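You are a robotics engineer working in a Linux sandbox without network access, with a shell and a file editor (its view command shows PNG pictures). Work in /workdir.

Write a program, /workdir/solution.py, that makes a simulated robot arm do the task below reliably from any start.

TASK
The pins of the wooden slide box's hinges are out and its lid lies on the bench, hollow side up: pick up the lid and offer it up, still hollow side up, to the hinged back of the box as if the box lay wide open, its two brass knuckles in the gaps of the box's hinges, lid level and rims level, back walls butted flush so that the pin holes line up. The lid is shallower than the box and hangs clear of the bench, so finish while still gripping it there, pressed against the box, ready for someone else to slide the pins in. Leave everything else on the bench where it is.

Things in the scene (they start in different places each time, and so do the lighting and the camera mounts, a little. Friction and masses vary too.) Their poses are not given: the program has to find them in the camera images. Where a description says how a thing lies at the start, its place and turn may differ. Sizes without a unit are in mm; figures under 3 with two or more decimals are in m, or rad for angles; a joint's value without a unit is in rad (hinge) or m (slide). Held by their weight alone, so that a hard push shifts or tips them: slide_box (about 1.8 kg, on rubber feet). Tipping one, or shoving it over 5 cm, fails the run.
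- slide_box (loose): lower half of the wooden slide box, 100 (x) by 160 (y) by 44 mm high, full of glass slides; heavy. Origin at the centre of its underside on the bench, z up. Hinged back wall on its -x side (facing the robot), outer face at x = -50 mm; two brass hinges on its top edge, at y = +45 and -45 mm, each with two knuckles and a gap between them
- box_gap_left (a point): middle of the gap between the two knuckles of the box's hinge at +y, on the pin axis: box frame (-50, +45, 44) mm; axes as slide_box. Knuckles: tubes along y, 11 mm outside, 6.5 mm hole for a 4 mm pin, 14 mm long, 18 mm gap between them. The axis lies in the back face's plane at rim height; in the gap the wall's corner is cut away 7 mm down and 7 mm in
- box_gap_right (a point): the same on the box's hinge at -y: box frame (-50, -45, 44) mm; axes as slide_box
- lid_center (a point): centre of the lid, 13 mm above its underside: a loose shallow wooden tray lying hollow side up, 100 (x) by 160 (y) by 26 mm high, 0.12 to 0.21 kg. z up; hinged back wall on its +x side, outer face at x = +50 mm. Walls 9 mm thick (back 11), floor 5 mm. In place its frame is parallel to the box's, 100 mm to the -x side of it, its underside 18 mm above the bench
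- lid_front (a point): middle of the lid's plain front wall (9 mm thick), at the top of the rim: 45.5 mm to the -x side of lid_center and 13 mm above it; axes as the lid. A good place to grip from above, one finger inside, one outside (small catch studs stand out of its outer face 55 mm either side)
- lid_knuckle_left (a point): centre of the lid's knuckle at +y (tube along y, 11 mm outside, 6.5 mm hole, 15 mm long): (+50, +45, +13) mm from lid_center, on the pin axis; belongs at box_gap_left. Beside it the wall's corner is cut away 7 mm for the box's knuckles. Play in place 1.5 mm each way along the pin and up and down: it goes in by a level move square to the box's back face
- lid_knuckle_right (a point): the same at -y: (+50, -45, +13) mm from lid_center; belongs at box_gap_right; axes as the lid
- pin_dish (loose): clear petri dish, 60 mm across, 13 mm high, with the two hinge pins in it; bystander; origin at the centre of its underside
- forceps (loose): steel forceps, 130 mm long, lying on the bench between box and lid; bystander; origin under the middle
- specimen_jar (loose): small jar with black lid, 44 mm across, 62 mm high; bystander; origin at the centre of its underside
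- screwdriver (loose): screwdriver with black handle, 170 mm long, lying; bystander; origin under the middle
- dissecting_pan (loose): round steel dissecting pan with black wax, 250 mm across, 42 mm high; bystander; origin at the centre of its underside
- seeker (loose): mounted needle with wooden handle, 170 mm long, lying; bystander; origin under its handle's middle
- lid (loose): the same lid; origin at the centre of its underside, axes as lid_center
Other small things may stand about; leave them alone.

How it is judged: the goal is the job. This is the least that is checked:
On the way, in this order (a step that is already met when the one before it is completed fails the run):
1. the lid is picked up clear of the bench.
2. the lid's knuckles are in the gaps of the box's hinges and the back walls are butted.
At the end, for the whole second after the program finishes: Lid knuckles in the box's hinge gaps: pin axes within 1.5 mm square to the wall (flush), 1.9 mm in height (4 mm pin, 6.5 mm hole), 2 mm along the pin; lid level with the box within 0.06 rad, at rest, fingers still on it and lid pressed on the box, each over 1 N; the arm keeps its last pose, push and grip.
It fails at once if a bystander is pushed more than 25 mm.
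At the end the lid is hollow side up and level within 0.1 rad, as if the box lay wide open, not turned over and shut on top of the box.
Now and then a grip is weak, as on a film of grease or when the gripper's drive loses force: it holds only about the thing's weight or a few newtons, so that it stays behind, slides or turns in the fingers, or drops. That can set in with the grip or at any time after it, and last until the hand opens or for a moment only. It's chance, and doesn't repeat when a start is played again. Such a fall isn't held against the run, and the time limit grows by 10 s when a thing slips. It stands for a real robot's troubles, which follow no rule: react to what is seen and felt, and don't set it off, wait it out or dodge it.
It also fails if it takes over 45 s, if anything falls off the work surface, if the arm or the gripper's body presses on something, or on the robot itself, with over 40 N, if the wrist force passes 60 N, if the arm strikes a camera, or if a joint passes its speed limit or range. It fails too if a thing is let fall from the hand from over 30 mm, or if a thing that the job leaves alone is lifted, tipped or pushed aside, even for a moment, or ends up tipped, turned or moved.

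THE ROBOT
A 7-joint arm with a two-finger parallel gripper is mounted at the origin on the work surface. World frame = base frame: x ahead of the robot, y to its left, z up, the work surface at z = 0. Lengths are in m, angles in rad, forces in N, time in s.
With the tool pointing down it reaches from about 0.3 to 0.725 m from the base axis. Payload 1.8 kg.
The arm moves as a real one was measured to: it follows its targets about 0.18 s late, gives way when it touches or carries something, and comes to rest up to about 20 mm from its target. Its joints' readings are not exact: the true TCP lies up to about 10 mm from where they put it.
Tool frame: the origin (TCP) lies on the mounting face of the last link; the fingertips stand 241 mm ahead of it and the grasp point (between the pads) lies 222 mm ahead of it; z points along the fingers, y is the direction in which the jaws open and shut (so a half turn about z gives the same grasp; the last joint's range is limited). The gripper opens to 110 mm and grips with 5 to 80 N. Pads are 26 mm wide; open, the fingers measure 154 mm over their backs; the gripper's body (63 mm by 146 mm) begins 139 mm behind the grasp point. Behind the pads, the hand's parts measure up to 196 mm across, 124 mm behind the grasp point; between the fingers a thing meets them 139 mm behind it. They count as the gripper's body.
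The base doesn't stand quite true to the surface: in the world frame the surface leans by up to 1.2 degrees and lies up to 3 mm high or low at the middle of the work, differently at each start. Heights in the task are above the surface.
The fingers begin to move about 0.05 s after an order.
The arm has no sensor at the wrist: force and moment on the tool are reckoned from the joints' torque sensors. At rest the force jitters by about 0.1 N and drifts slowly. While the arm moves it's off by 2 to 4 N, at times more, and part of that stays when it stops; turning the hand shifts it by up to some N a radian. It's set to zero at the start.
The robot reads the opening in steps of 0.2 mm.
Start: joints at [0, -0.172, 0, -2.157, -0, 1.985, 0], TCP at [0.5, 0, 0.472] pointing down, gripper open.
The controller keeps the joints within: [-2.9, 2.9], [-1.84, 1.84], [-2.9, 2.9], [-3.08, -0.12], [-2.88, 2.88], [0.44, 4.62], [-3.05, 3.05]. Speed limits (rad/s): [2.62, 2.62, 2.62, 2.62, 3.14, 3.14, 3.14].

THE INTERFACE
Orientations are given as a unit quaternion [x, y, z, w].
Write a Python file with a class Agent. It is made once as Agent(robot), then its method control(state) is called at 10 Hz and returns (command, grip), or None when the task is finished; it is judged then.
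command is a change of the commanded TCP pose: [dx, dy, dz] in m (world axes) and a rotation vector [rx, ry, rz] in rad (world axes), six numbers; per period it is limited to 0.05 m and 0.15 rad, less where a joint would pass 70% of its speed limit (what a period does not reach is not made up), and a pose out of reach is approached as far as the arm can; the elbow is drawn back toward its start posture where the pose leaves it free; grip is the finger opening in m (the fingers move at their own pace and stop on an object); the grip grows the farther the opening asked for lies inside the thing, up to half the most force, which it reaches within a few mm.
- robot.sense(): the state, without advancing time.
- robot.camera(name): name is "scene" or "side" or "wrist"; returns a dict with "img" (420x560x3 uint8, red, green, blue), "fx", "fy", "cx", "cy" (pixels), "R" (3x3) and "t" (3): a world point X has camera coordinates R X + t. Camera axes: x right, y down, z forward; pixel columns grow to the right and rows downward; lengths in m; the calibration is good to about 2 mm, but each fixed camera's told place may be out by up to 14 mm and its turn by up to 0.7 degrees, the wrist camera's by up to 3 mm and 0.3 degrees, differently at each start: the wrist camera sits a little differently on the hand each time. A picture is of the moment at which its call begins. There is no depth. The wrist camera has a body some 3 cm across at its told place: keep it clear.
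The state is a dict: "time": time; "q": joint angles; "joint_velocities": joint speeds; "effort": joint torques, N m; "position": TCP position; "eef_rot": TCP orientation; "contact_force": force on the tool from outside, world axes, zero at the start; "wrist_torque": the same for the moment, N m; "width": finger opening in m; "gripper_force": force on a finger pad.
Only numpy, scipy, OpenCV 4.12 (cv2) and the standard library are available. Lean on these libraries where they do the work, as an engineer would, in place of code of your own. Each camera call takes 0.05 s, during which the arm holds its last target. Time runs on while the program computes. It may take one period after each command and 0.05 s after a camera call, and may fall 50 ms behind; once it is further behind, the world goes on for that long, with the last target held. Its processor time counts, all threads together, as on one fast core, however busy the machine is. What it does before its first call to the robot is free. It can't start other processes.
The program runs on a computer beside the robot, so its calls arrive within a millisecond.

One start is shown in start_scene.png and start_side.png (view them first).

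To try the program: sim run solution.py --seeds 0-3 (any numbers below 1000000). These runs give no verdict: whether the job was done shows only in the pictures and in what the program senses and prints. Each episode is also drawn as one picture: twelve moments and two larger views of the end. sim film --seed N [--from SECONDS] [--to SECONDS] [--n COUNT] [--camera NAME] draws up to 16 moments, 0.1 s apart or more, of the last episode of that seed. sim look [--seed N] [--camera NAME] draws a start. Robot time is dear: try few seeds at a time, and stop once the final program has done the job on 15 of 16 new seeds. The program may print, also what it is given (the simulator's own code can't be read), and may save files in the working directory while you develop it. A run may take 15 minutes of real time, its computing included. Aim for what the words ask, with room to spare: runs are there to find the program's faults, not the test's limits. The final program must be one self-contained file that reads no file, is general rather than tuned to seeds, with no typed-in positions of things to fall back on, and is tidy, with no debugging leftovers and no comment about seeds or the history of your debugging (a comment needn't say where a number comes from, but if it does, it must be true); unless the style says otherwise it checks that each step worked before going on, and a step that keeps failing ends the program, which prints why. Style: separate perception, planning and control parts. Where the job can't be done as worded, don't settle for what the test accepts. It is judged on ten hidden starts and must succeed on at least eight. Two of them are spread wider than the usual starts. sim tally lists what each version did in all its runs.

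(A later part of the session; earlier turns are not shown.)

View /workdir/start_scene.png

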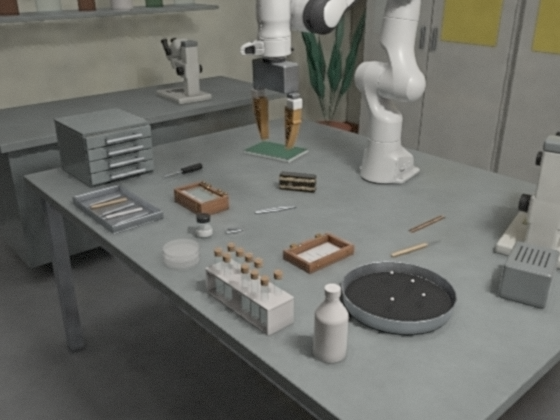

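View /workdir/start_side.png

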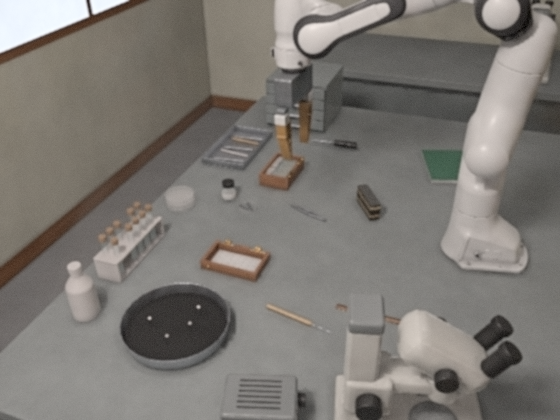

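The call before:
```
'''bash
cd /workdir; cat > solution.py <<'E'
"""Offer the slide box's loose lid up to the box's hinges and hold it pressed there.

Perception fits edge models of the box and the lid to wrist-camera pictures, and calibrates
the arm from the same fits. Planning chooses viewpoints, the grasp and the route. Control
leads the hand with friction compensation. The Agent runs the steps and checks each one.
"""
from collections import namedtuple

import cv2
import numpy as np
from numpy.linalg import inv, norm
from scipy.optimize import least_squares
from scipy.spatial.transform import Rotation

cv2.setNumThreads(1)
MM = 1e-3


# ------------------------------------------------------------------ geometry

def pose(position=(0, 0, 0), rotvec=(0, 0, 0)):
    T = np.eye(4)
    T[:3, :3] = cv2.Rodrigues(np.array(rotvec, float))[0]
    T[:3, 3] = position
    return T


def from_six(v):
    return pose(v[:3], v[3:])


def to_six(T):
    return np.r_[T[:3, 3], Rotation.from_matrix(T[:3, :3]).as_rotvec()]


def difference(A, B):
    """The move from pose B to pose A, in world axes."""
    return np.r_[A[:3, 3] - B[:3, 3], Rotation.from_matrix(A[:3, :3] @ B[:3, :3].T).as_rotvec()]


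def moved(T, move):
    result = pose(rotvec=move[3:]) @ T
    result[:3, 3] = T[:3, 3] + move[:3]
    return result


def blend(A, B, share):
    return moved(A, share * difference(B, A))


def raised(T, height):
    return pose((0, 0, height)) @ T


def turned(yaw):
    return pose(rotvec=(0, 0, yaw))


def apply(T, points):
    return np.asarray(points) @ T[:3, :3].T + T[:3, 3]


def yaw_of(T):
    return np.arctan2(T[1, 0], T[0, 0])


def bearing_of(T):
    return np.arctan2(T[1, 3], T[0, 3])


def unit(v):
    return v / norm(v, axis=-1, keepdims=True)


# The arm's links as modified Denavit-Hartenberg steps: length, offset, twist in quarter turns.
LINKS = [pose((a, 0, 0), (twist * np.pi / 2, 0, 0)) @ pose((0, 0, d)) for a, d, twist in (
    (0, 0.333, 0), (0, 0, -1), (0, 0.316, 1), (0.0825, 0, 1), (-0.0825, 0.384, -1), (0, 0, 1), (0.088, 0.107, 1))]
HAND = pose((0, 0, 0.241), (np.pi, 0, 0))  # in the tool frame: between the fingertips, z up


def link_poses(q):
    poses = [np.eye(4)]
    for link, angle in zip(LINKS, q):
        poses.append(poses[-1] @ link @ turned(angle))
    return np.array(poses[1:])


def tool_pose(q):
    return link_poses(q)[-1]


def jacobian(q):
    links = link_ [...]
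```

```text
seed 0: ran (17.97 s, 0.17 s of it while the program computed)
  peaks (forces smoothed over 0.04 s; joint_speed as a share of its limit): {'wrist_N': 3.97, 'joint_speed': 0.53}
  printed:
      8.4 s: the lid is up
     16.7 s: done: knuckles off by 0.1 mm square to the wall, 0.6 mm along the pin and 1.0 mm in height; tilt 0.003 rad; pressing with 2.3 N
    file d/r_1799219214977968148.pk cal [-0.   5.3 -3.4 -3.2 21.7 -9.2 61.8  0.2 -1.  -0.3  1.4  0.1 -0.1]
seed 0 drawn, picture: /workdir/pics/film_7_0.png
1 run
 0.00 survey/move            e[-3.2  0.2 -7.3  0.9  1.1 -3.4] F[0. 0. 0.]
 0.10 survey/move            e[ -9.5   0.5 -22.    2.7   3.4 -10.3] F[ 0.1 -0.1  0. ]
 0.20 survey/move            e[-18.2   1.1 -43.    5.3   5.4 -20.7] F[-2.6  0.2 -2.3]
 0.30 survey/move            e[-28.4   1.5 -65.7   7.9   8.8 -32.4] F[-3.2 -2.3 -1.7]
 0.40 survey/move            e[-36.6   1.4 -82.1   8.8  11.2 -40.1] F[-0.9 -0.7 -2.3]
 0.50 survey/move            e[-38.3   1.3 -82.6   9.3  10.  -40.2] F[-0.6 -0.8 -3.1]
 0.60 survey/move            e[-34.2   1.1 -69.1   8.9   4.7 -34. ] F[-0.8 -1.  -1.1]
 0.70 survey/move            e[-26.1   0.8 -47.    8.1  -3.8 -24.5] F[-1.1  0.3 -1. ]
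 0.80 survey/move            e[-16.2   0.3 -22.4   6.3 -11.6 -14.5] F[-0.6  0.7 -0. ]
 0.90 survey/move            e[ -8.5  -0.3  -5.7   4.3 -15.1  -8.3] F[-0.5  1.5 -0.6]
 1.00 survey/move            e[ -3.1  -0.7   1.7   2.8 -14.9  -6. ] F[-0.6  1.3 -0.5]
 1.10 spect_box/inspect/movel52/0.59 l76/0.86 e[ -1.7  -4.9   6.6   1.7 -11.7  26.6] F[-1.2  0.2 -0.8]
 1.43 spect_box/inspect/move e[ -3.3 -12.7  11.1   0.8  -3.6  91. ] F[-1.6  0.6  0.5]
 1.52 spect_box/inspect/move e[ -8.3 -23.7  23.7   0.7  -3.2 176.8] F[-1.2 -0.2  1.5]
 1.62 spect_box/inspect/move e[-14.2 -35.8  38.1   1.2  -2.6 264. ] F[-0.4  0.4  0.1]
 1.73 spect_box/inspect/move e[-17.5 -44.9  49.5   0.7  -5.9 334.7] F[-1.2 -0.1 -0.5]
 1.82 spect_box/inspect/move e[-19.3 -49.3  55.4  -0.5  -6.7 375.9] F[ 1.  -0.9  1.1]
 1.93 spect_box/inspect/move e[-20.1 -49.9  56.5  -2.2  -4.9 395.4] F[ 2.1 -0.7 -1.2]
 2.02 spect_box/inspect/move e[-20.6 -48.7  55.   -4.   -1.3 404.2] F[ 3.9  0.1 -2.8]
 2.12 spect_box/inspect/move e[-21.4 -47.5  53.   -5.6   2.7 408.3] F[ 2.6 -1.4 -3.2]
 2.23 spect_box/inspect/move e[-22.4 -47.2  51.8  -7.    6.2 410.1] F[ 3.2 -3.2 -0.9]
 2.33 spect_box/inspect/move e[-23.7 -47.6  51.3  -8.    8.8 410.7] F[ 4.5 -4.7 -1.8]
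 2.42 spect_box/inspect/move e[-25.9 -48.   51.2  -7.6  11.3 411.3] F[ 4.8 -5.2 -0.5]
 2.52 spect_box/inspect/move e[-27.8 -48.3  51.9  -7.4  13.9 412.1] F[ 5.5 -5.6  0.7]
 2.62 spect_box/inspect/move e[-28.2 -45.9  49.9  -7.2  15.9 390.7] F[ 4.7 -7.5 -2.2]
 2.73 spect_box/inspect/move e[-26.7 -40.2  43.2  -8.1  17.6 337.4] F[ 5.4 -9.3 -0.7]
 2.83 spect_box/inspect/move e[-23.3 -32.2  32.3 -11.4  18.8 261.4] F[  5.7 -10.    0.6]
 2.92 spect_box/inspect/move e[-18.  -21.7  18.2 -14.1  18.3 170.7] F[ 6.3 -9.6 -2.7]
 3.02 spect_box/inspect/move e[-12.1 -11.4   5.3 -14.2  15.5  89.8] F[  6.8 -10.9  -2.9]
 3.12 spect_box/inspect/move e[ -7.7  -4.5  -2.8 -12.9  12.6  40.4] F[  5.3 -12.3  -3.5]
 3.23 spect_box/inspect/move e[ -4.8  -1.5  -5.7 -10.9  10.6  17. ] F[  5.2 -11.3   0.5]
 3.33 spect_lid/inspect/moveb71/1.00 e[-2.7  7.  -4.5 -8.4  8.2 19.6] F[  4.1 -11.2  -1.1]
 3.48 spect_lid/inspect/move e[ 0.4 22.6 -1.1 -6.   3.5 39. ] F[ 3.2 -9.8  0.1]
 3.58 spect_lid/inspect/move e[ 1.9 44.8  0.8 -6.   2.9 70.7] F[ 3.4 -8.9 -1.5]
 3.67 spect_lid/inspect/move e[  3.2  69.7   2.   -8.3   4.  106.6] F[ 4.  -7.9 -0.7]
 3.77 spect_lid/inspect/move e[  4.9  89.4   2.5 -10.1   4.8 137.5] F[  5.2 -10.8  -0.5]
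 3.88 spect_lid/inspect/move e[  6.9  99.3   2.5 -11.2   5.9 154.2] F[ 5.  -8.9 -1.8]
 3.98 spect_lid/inspect/move e[  8.5 100.3   2.6 -12.    7.4 157.3] F[  5.8 -10.6  -1.6]
 4.08 spect_lid/inspect/move e[  9.   96.8   2.9 -12.2   8.9 155.6] F[  4.9 -12.2  -1.4]
 4.17 spect_lid/inspect/move e[  8.3  93.1   3.4 -11.6  10.3 153.8] F[  4.7 -13.1  -1.5]
 4.28 spect_lid/inspect/move e[  6.6  90.8   3.9 -10.7  11.2 152. ] F[  3.4 -11.6  -1.4]
 4.38 spect_lid/inspect/move e[  4.4  82.4   3.9  -9.8  11.7 138.6] F[  4.  -12.3   0.3]
 4.47 spect_lid/inspect/move e[  2.1  67.3   3.4  -9.1  11.9 113.8] F[  3.5 -13.3  -1.4]
 4.58 spect_lid/inspect/move e[-1.1 46.4  3.1 -8.2 11.6 81.5] F[  2.9 -14.3  -2.6]
 4.67 spect_lid/inspect/move e[-4.4 22.4  2.9 -7.1 10.5 44.6] F[  2.7 -13.6   0.2]
 4.78 spect_lid/inspect/move e[-6.6  4.9  1.7 -6.4 10.1 17.1] F[  2.  -16.8  -0.8]
 4.88 pick_up/move          l94/0.96 e[-0.2 -4.   5.5 -7.6  9.7  4.6] F[  1.7 -15.3  -2. ]
 5.03 pick_up/move           e[14.1 -5.3 14.2 -9.3  8.9  1.1] F[  1.7 -14.5  -1.3]
 5.12 pick_up/move           e[ 30.2  -4.3  25.2 -10.1   7.3   1.1] F[  2.8 -15.2  -0.1]
 5.22 pick_up/move           e[ 42.9  -3.8  31.8 -11.3   4.5   1.8] F[  4.4 -14.5   1.9]
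 5.33 pick_up/move           e[ 43.4  -3.6  28.4 -11.1   4.2  -0.6] F[  2.  -13.4  -2.8]
 5.42 pick_up/move           e[31.8 -3.4 16.8 -8.8  6.5 -5.7] F[  3.1 -16.5  -0.8]
 5.53 pick_up/move           e[16.7 -3.1  4.3 -5.1 10.7 -9.4] F[  2.5 -15.9  -0.8]
 5.62 pick_up               l74/0.96 e[  5.1  -2.2   4.8  -1.1  13.6 -11. ] F[  2.2 -14.6  -4.1]
 5.78 pick_up               l74/0.97 e[ -1.4  -0.4  13.2   3.2  12.2 -11.6] F[  2.  -14.2  -1.6]
 5.92 pick_up               l72/0.92 e[ -0.8   0.9  23.2   4.3   5.3 -10.3] F[  3.6 -15.7  -1.6]
 6.08 pick_up               l74/0.97 e[-1.4  1.8 27.1  5.   0.9 -9.1] F[  2.4 -13.   -1.9]
 6.22 pick_up               l70/0.96 e[-2.1  1.5 26.   4.5  0.8 -8.9] F[  2.3 -16.8  -1.7]
 6.38 pick_up               l68/0.94 e[-2.6  1.1 22.   1.2  1.9 -9. ] F[  4.2 -14.5  -0.4]
 6.53 pick_up               l67/0.93 e[-2.7  1.1 11.3 -0.6  2.7 -8.3] F[  2.6 -15.7  -1.8]
 6.67 pick_up               l68/0.94 e[-2.8  1.3  2.8 -0.1  6.5 -8.6] F[  1.6 -12.8  -1.2]
 6.83 pick_up               l63/0.88 e[-3.4  1.5 -1.5  2.3  9.9 -8.5] F[  0.9 -14.   -2. ]
 6.97 pick_up               l62/0.86 e[-2.5  1.5 -1.2  2.9  9.1 -8.8] F[  0.6 -13.6  -0.7]
 7.12 pick_up               l68/0.88 e[-1.8  0.3 -0.8 -1.2  7.5 -4.9] F[  0.8 -13.   -0.2]
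 7.28 pick_up                e[-1.3 -0.7 -0.2 -4.5  6.  -1.8] F[  3.4 -13.2  -1.9]
 7.38 pick_up                e[-0.7 -0.4 -0.1 -3.1  4.1 -2.1] F[  2.  -15.2  -0.9]
 7.47 pick_up                e[-0.7 -0.2 -0.1 -0.8  3.6 -3. ] F[  3.4 -15.4  -2.4]
 7.58 carry/move_lid        l57/0.93 l57/0.93 rel[ 146.2 -351.6  -19.4   -4.1   18.  -548. ] held[-1.1  1.5 -0.  -3.5  7.6 -0.1] box[-0.  0. -0.  0.  0.  0.] F[  7.7 -12.9  -1.9] g40
 7.78 carry/move_lid        l56/0.92 rel[ 146.3 -351.6  -19.4   -4.4   20.2 -548.7] held[-1.1  1.5  0.  -5.2  9.2 -0.4] box[-0.  0. -0.  0.  0.  0.] F[  8.2 -11.9  -2.8] g40
 7.92 carry/move_lid        l52/0.85 rel[ 147.2 -352.1  -16.4   -2.    22.1 -543.6] held[-1.1  1.4 -0.6 -1.3 15.6 -0.4] box[-0.  0. -0.  0.  0.  0.] F[  8.  -13.4  -5.8] g40
 8.07 carry/move_lid        l56/0.92 rel[ 147.  -351.9   -6.6   -0.3   25.1 -539.7] held[-1.1  1.4 -0.8  0.1 20.1 -0.3] box[-0.  0. -0.  0.  0.  0.] F[  7.3 -11.8  -4.7] g40
 8.22 carry/move_lid        l55/0.90 rel[ 147.1 -351.9   11.8    1.8   20.9 -539.1] held[-1.1  1.4 -0.9  1.4 21.2 -0.1] box[-0.  0. -0.  0.  0.  0.] F[  4.8 -13.5  -2.2] g40
 8.38 carry/move_lid        l58/0.95 l58/0.95 rel[ 147.5 -352.8   39.6    3.2    6.8 -539.5] held[-1.1  1.3 -0.9  3.5 20.1 -0.1] box[-0.  0. -0.  0.  0.  0.] F[  5.1 -14.1  -3. ] g40
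 8.57 carry/move_lid        l58/0.95 rel[ 147.6 -353.5   52.9    1.5    1.6 -540.5] held[-1.1  1.3 -0.9  2.4 22.1 -0.4] box[-0.  0. -0.  0.  0.  0.] F[  6.  -13.9  -2.5] g40
 8.72 carry/move_lid        l59/0.97 rel[ 143.  -348.7   54.5   -1.2    2.  -535.1] held[-1.1  1.3 -0.9  2.3 22.2 -0.3] box[-0.  0. -0.  0.  0.  0.] F[  7.8 -14.4  -1.8] g40
 8.88 carry/move_lid        l59/0.97 rel[ 129.9 -333.7   50.6   -4.8    6.5 -521. ] held[-1.1  1.3 -0.9  2.6 21.8 -0.4] box[-0.  0. -0.  0.  0.  0.] F[  6.8 -13.1  -4.4] g40
 9.03 carry/move_lid        l59/0.97 l59/0.97 rel[ 105.1 -303.4   48.6   -8.7   11.9 -493.9] held[-1.1  1.3 -0.9  1.2 23.  -0.4] box[-0.  0. -0.  0.  0.  0.] F[  6.3 -14.8  -4.2] g40
 9.22 carry/move_lid        l58/0.95 rel[  88.1 -285.4   50.2   -8.5   11.4 -476.6] held[-1.1  1.4 -0.9  1.6 22.3 -0.2] box[-0.  0. -0.  0.  0.  0.] F[  4.7 -13.6  -1.3] g40
 9.38 carry/move_lid        l58/0.95 rel[  78.  -269.1   52.1   -7.6    9.  -445.9] held[-1.1  1.3 -0.9  2.  22.3 -0.1] box[-0.  0. -0.  0.  0.  0.] F[  7.1 -14.4  -2.9] g40
 9.53 carry/move_lid        l57/0.93 rel[  67.  -240.6   52.3   -7.9    8.4 -397.2] held[-1.1  1.4 -0.8  1.  22.6 -0.1] box[-0.  0. -0.  0.  0.  0.] F[  8.1 -13.3  -2.1] g40
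 9.68 carry/move_lid        l58/0.95 rel[  52.9 -203.8   51.8   -8.3    8.  -340.2] held[-1.1  1.4 -0.8  0.5 21.9 -0.1] box[-0.  0. -0.  0.  0.  0.] F[  8.2 -13.2  -2.3] g40
 9.82 carry/move_lid        l56/0.92 rel[  38.1 -167.5   51.7   -9.1    8.3 -282.8] held[-1.   1.4 -0.9 -0.7 22.2 -0.6] box[-0.  0. -0.  0.  0.  0.] F[  7.7 -11.5  -2.5] g40
 9.97 carry/move_lid        l57/0.93 rel[  24.  -133.8   52.    -8.3    8.9 -225.9] held[-1.   1.4 -0.9 -0.4 23.8 -0.4] box[-0.  0. -0.  0.  0.  0.] F[  7.5 -12.2  -2.2] g40
10.12 carry/move_lid        l54/0.92 rel[  10.3 -100.9   52.5   -7.1    9.1 -169.3] held[-1.   1.4 -0.8  0.  25.3 -0.3] box[-0.  0. -0.  0.  0.  0.] F[ 9.5 -8.  -2.3] g40
10.28 carry/move_lid        l56/0.93 rel[  -4.4  -69.    52.8   -6.1    5.8 -113.7] held[-1.   1.4 -0.9  0.3 24.7 -0.2] box[-0.  0. -0.  0.  0.  0.] F[  9.4 -11.5  -3.2] g40
10.43 carry/move_lid        l52/0.88 rel[-17.1 -41.4  53.7  -5.4   5.  -66.2] held[-0.9  1.4 -0.8  0.3 27.2 -0.4] box[-0.  0. -0.  0.  0.  0.] F[ 7.8 -8.5 -2.3] g40
10.57 carry/move_lid        l52/0.90 rel[-24.4 -20.4  54.2  -2.3   2.  -31.6] held[-0.9  1.4 -0.8  1.3 26.6 -0.6] box[-0.  0. -0.  0.  0.  0.] F[ 8.2 -9.  -2.2] g40
10.72 carry/move_lid        l54/0.93 b35/0.90 rel[-28.6  -4.   51.4  -5.    2.5  -3.1] held[-0.9  1.3 -0.8  2.3 27.  -0.5] box[-1.3  0.2  1.5  3.9 -0.6 -0.5] F[ 7.6 -8.6 -0.6] g40
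10.97 carry/move_lid        l53/0.91 b36/0.92 rel[-28.4  -2.7  50.6  -5.2   3.2  -0.2] held[-0.9  1.3 -0.8  2.4 26.7 -0.5] box[-1.5  0.2  1.8  4.  -1.3 -1.1] F[ 8.3 -9.  -2.6] g40
11.12 carry/move_lid        l53/0.91 b35/0.90 rel[-26.1  -1.9  48.9  -5.1   1.6   0. ] held[-0.9  1.4 -0.8  2.  26.4 -0.4] box[-1.6  0.2  1.9  4.4 -1.4 -1.1] F[  6.9 -10.3  -2.8] g40
11.28 carry/move_lid        l53/0.91 b33/0.89 rel[-20.1  -2.   43.9  -4.3   1.4  -1.2] held[-0.9  1.4 -0.8  0.9 27.1 -0.3] box[-1.7  0.2  2.   4.4 -1.7 -1.4] F[  5.8 -10.6  -3.6] g40
11.43 mate/line_up          l53/0.91 b30/0.91 rel[-14.8  -3.6  37.7  -1.5   4.2  -1.9] held[-0.9  1.4 -0.8  1.7 27.2 -0.4] box[-1.7  0.4  1.9  2.6 -1.2 -2.6] F[ 8.8 -9.1 -3.7] g40
11.62 mate/line_up          l53/0.91 b28/0.90 rel[-13.9  -3.3  37.1  -1.2   3.7  -3.4] held[-0.9  1.4 -0.8  1.2 27.4 -0.5] box[-1.8  0.3  1.9  2.1 -0.7 -1.2] F[ 7.5 -8.4 -2.1] g40
11.78 mate/line_up          l53/0.91 b29/0.88 rel[-13.5  -2.2  34.9  -0.6   2.2  -0.2] held[-0.9  1.4 -0.8  0.7 27.5 -0.4] box[-1.9  0.2  2.1  2.3 -1.2 -2.8] F[ 8.8 -8.6 -2.1] g40
11.93 mate/line_up          l54/0.93 b32/0.89 rel[-14.   -2.1  27.3  -1.2   1.5   0.3] held[-0.9  1.4 -0.7  2.3 27.5 -0.1] box[-1.8  0.1  1.8  4.1 -1.5 -1.6] F[ 9.5 -7.8 -1.4] g40
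12.07 mate/line_up          l53/0.91 b33/0.92 rel[-14.5  -2.7  16.2  -2.4   2.7  -0.2] held[-1.   1.3 -0.7  3.6 27.2 -0.1] box[-1.8  0.   1.7  5.1 -2.1 -1.4] F[ 8.7 -8.6 -1.9] g40
12.22 mate/line_up          l53/0.91 b31/0.94 rel[-14.6  -2.8   5.4  -2.6   3.4  -0.5] held[-1.   1.3 -0.7  4.  26.9 -0. ] box[-1.8 -0.1  1.7  5.1 -2.2 -1.2] F[ 8.2 -8.4 -2.5] g40
12.38 mate/line_up          l53/0.91 b28/0.85 rel[-15.   -2.9  -1.   -3.6   5.3  -0.5] held[-1.   1.3 -0.7  4.4 26.8  0. ] box[-1.8 -0.1  1.7  5.5 -2.  -1. ] F[ 7.1 -8.9 -0.2] g40
12.53 mate/line_up          l54/0.93 b28/0.85 rel[-14.6  -2.6  -1.5  -3.7   4.7   0.4] held[-1.   1.3 -0.7  4.7 26.7  0.2] box[-1.9 -0.1  1.7  5.5 -2.2 -1.4] F[ 8.3 -8.8 -2.3] g40
12.68 mate/line_up          l54/0.93 b31/0.91 rel[-13.5  -1.6  -0.5  -1.5   2.2   0.5] held[-1.   1.3 -0.7  5.  26.7  0.2] box[-2.  -0.2  1.8  4.4 -2.  -1. ] F[ 8.4 -8.6 -2.8] g40
12.82 mate/line_up          l54/0.93 b30/0.88 rel[-13.4  -1.4  -0.   -2.9   1.2   1.4] held[-1.   1.3 -0.7  4.4 26.3  0. ] box[-1.9 -0.2  1.7  5.  -2.2 -1.5] F[ 9.1 -8.  -2.6] g40
12.97 mate/line_up          l53/0.91 b31/0.91 rel[-13.5  -1.1  -0.   -3.4   0.6   2.4] held[-1.   1.3 -0.7  4.5 26.2  0. ] box[-2.  -0.2  1.8  4.9 -2.3 -1.8] F[ 9.7 -9.1 -2.1] g40
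13.12 mate/line_up          l53/0.91 b31/0.91 rel[-13.8  -0.9   0.   -3.5   0.3   3. ] held[-1.   1.3 -0.6  4.7 26.2  0.1] box[-1.9 -0.2  1.7  5.  -2.1 -1.6] F[ 9.5 -8.7 -1.8] g40
13.28 mate/line_up          l54/0.93 b30/0.88 rel[-14.   -0.9  -0.   -2.8   1.4   1.6] held[-1.   1.3 -0.7  5.  26.7  0.1] box[-1.9 -0.1  1.6  5.2 -2.1 -1.6] F[  9.3 -10.3  -2.5] g40
13.43 mate/line_up          l54/0.93 b30/0.88 rel[-14.1  -0.8  -0.1  -2.3   1.5   0.1] held[-1.   1.3 -0.7  5.3 26.8  0.1] box[-1.9 -0.1  1.6  5.5 -2.  -1.3] F[ 7.4 -9.9 -2.1] g40
13.57 mate/line_up          l53/0.91 b30/0.88 rel[-13.8  -0.7   0.1  -2.2   0.7  -0.2] held[-1.   1.3 -0.7  5.4 27.2  0.1] box[-1.9 -0.2  1.6  5.1 -2.  -0.7] F[ 7.4 -9.9 -2. ] g40
13.72 mate/line_up          l53/0.91 b32/0.94 rel[-13.6  -0.5   0.1  -2.2  -1.    0.7] held[-1.   1.3 -0.7  5.2 26.2 -0. ] box[-1.9 -0.2  1.7  4.9 -2.2 -1.3] F[  8.1 -10.1  -2.6] g40
13.88 mate/insert           l53/0.91 b30/0.88 rel[-13.9  -0.2   0.1  -1.7   0.5  -0.5] held[-1.   1.3 -0.7  5.4 27.3  0.2] box[-1.8 -0.2  1.6  5.4 -2.2 -1.2] F[ 7.6 -9.1 -1.7] g40
14.07 mate/insert           l53/0.91 b31/0.91 rel[-14.   -0.1  -0.   -1.5   0.6  -1.9] held[-1.   1.3 -0.7  5.1 27.2  0.1] box[-1.9 -0.2  1.7  5.4 -2.  -1. ] F[ 6.6 -8.9 -2. ] g40
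14.22 mate/insert           l54/0.93 b32/0.94 rel[-13.4  -0.5   0.2  -1.5  -0.5  -1.6] held[-1.   1.3 -0.7  5.2 27.1  0.1] box[-1.9 -0.2  1.7  5.1 -2.1 -1.5] F[ 6.2 -8.9 -1.6] g40
14.38 mate/insert           l53/0.91 b30/0.88 rel[-11.8  -0.8   0.9  -0.6  -2.1  -0.9] held[-1.   1.3 -0.7  5.2 27.3  0.1] box[-1.9 -0.2  1.8  4.7 -2.  -2. ] F[ 7.5 -9.5 -2.3] g40
14.53 mate/insert           l53/0.91 b34/0.92 rel[-10.3  -0.9   1.7   1.6  -4.2  -2.3] held[-1.   1.3 -0.7  5.8 26.3  0.3] box[-1.9 -0.2  1.7  4.9 -1.9 -1.6] F[  7.9 -10.   -1.8] g40
14.68 mate/insert           l54/0.93 b32/0.91 rel[-8.7 -0.7  2.1  2.5 -4.4 -3.2] held[-1.   1.3 -0.7  5.7 26.8  0.3] box[-1.9 -0.2  1.7  4.8 -2.1 -1.4] F[ 8.3 -8.8 -4.2] g40
14.82 mate/insert           l54/0.93 b32/0.91 rel[-7.2 -0.6  2.   2.3 -4.1 -2.7] held[-1.   1.3 -0.7  5.5 26.6  0.3] box[-1.9 -0.2  1.8  4.7 -2.4 -1.8] F[ 8.2 -9.4 -3. ] g40
14.97 mate/insert           l53/0.91 b32/0.91 rel[-5.4 -0.6  1.9  1.7 -4.8 -2.5] held[-1.   1.3 -0.6  5.1 26.5  0.2] box[-1.9 -0.2  1.8  4.5 -2.5 -1.6] F[ 8.  -9.  -3.2] g40
15.12 mate/insert           l53/0.91 b31/0.89 rel[-3.8 -0.6  1.8  0.8 -5.4 -2.6] held[-1.   1.3 -0.7  4.3 26.8 -0.1] box[-1.9 -0.2  1.8  4.2 -2.2 -1.8] F[ 6.3 -9.7 -1.6] g40
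15.28 mate/insert           l53/0.91 b29/0.91 rel[-2.5 -0.5  1.6  1.4 -4.1 -3.4] held[-1.   1.3 -0.7  4.  27.2 -0.2] box[-1.9 -0.2  1.7  4.3 -2.4 -1.5] F[  7.6 -10.3  -1.8] g40
15.43 mate/insert           l53/0.91 b27/0.84 rel[-1.6 -0.5  1.3  2.3 -3.4 -3. ] held[-1.   1.3 -0.7  4.2 27.2  0.1] box[-1.9 -0.2  1.8  3.7 -1.7 -1.5] F[  7.8 -10.4  -3.1] g40
15.57 mate/insert           l54/0.93 b31/0.89 rel[-0.4 -0.5  1.   1.  -2.6 -3.6] held[-1.   1.3 -0.8  4.3 27.5  0.2] box[-1.9 -0.3  1.7  5.2 -2.1 -0.3] F[  8.3 -11.3  -3.3] g40
15.72 mate/insert           l54/0.93 b33/0.94 rel[ 0.  -0.6  0.9  0.1 -2.6 -2.5] held[-1.   1.3 -0.7  4.9 27.1  0.4] box[-1.8 -0.3  1.7  5.3 -2.1 -0.5] F[ 9.4 -8.6 -3.3] g40
15.88 mate/insert           l54/0.93 b31/0.89 rel[-0.  -0.6  1.  -0.6 -2.6 -2.7] held[-1.   1.3 -0.7  4.5 26.8  0.2] box[-1.7 -0.3  1.7  5.6 -2.3 -0.3] F[ 7.4 -8.7 -3.2] g40
16.02 mate/insert           l54/0.93 b31/0.89 rel[-0.  -0.6  1.   0.2 -2.4 -2.6] held[-1.   1.3 -0.7  4.9 26.3  0.4] box[-1.7 -0.2  1.7  5.9 -2.6 -0.4] F[ 6.2 -8.3 -3. ] g40
16.18 mate/insert           l53/0.91 b31/0.89 rel[ 0.1 -0.7  0.9  1.3 -2.1 -1.9] held[-1.   1.3 -0.7  4.8 26.5  0.5] box[-1.6 -0.2  1.8  5.3 -2.3 -1.1] F[ 5.1 -8.2 -2.9] g40
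16.32 mate/insert           l54/0.93 b32/0.91 rel[ 0.  -0.7  0.9  0.7 -2.1 -1.8] held[-1.   1.3 -0.7  4.5 26.4  0.3] box[-1.6 -0.2  1.8  5.2 -2.5 -1.2] F[ 4.7 -8.4 -2.8] g40
16.48 mate/insert           l53/0.91 b30/0.86 rel[ 0.  -0.6  1.  -0.9 -2.7 -2.2] held[-1.   1.3 -0.7  4.  26.3  0. ] box[-1.6 -0.2  1.8  5.7 -2.5 -0.6] F[ 5.2 -8.1 -3.1] g40
16.62                       l53/0.91 b30/0.86 rel[-0.  -0.6  1.  -1.6 -3.1 -2.5] held[-1.   1.3 -0.8  3.8 26.1 -0.2] box[-1.6 -0.2  1.8  5.9 -2.5 -0.3] F[ 5.1 -8.  -3.1] g40
```

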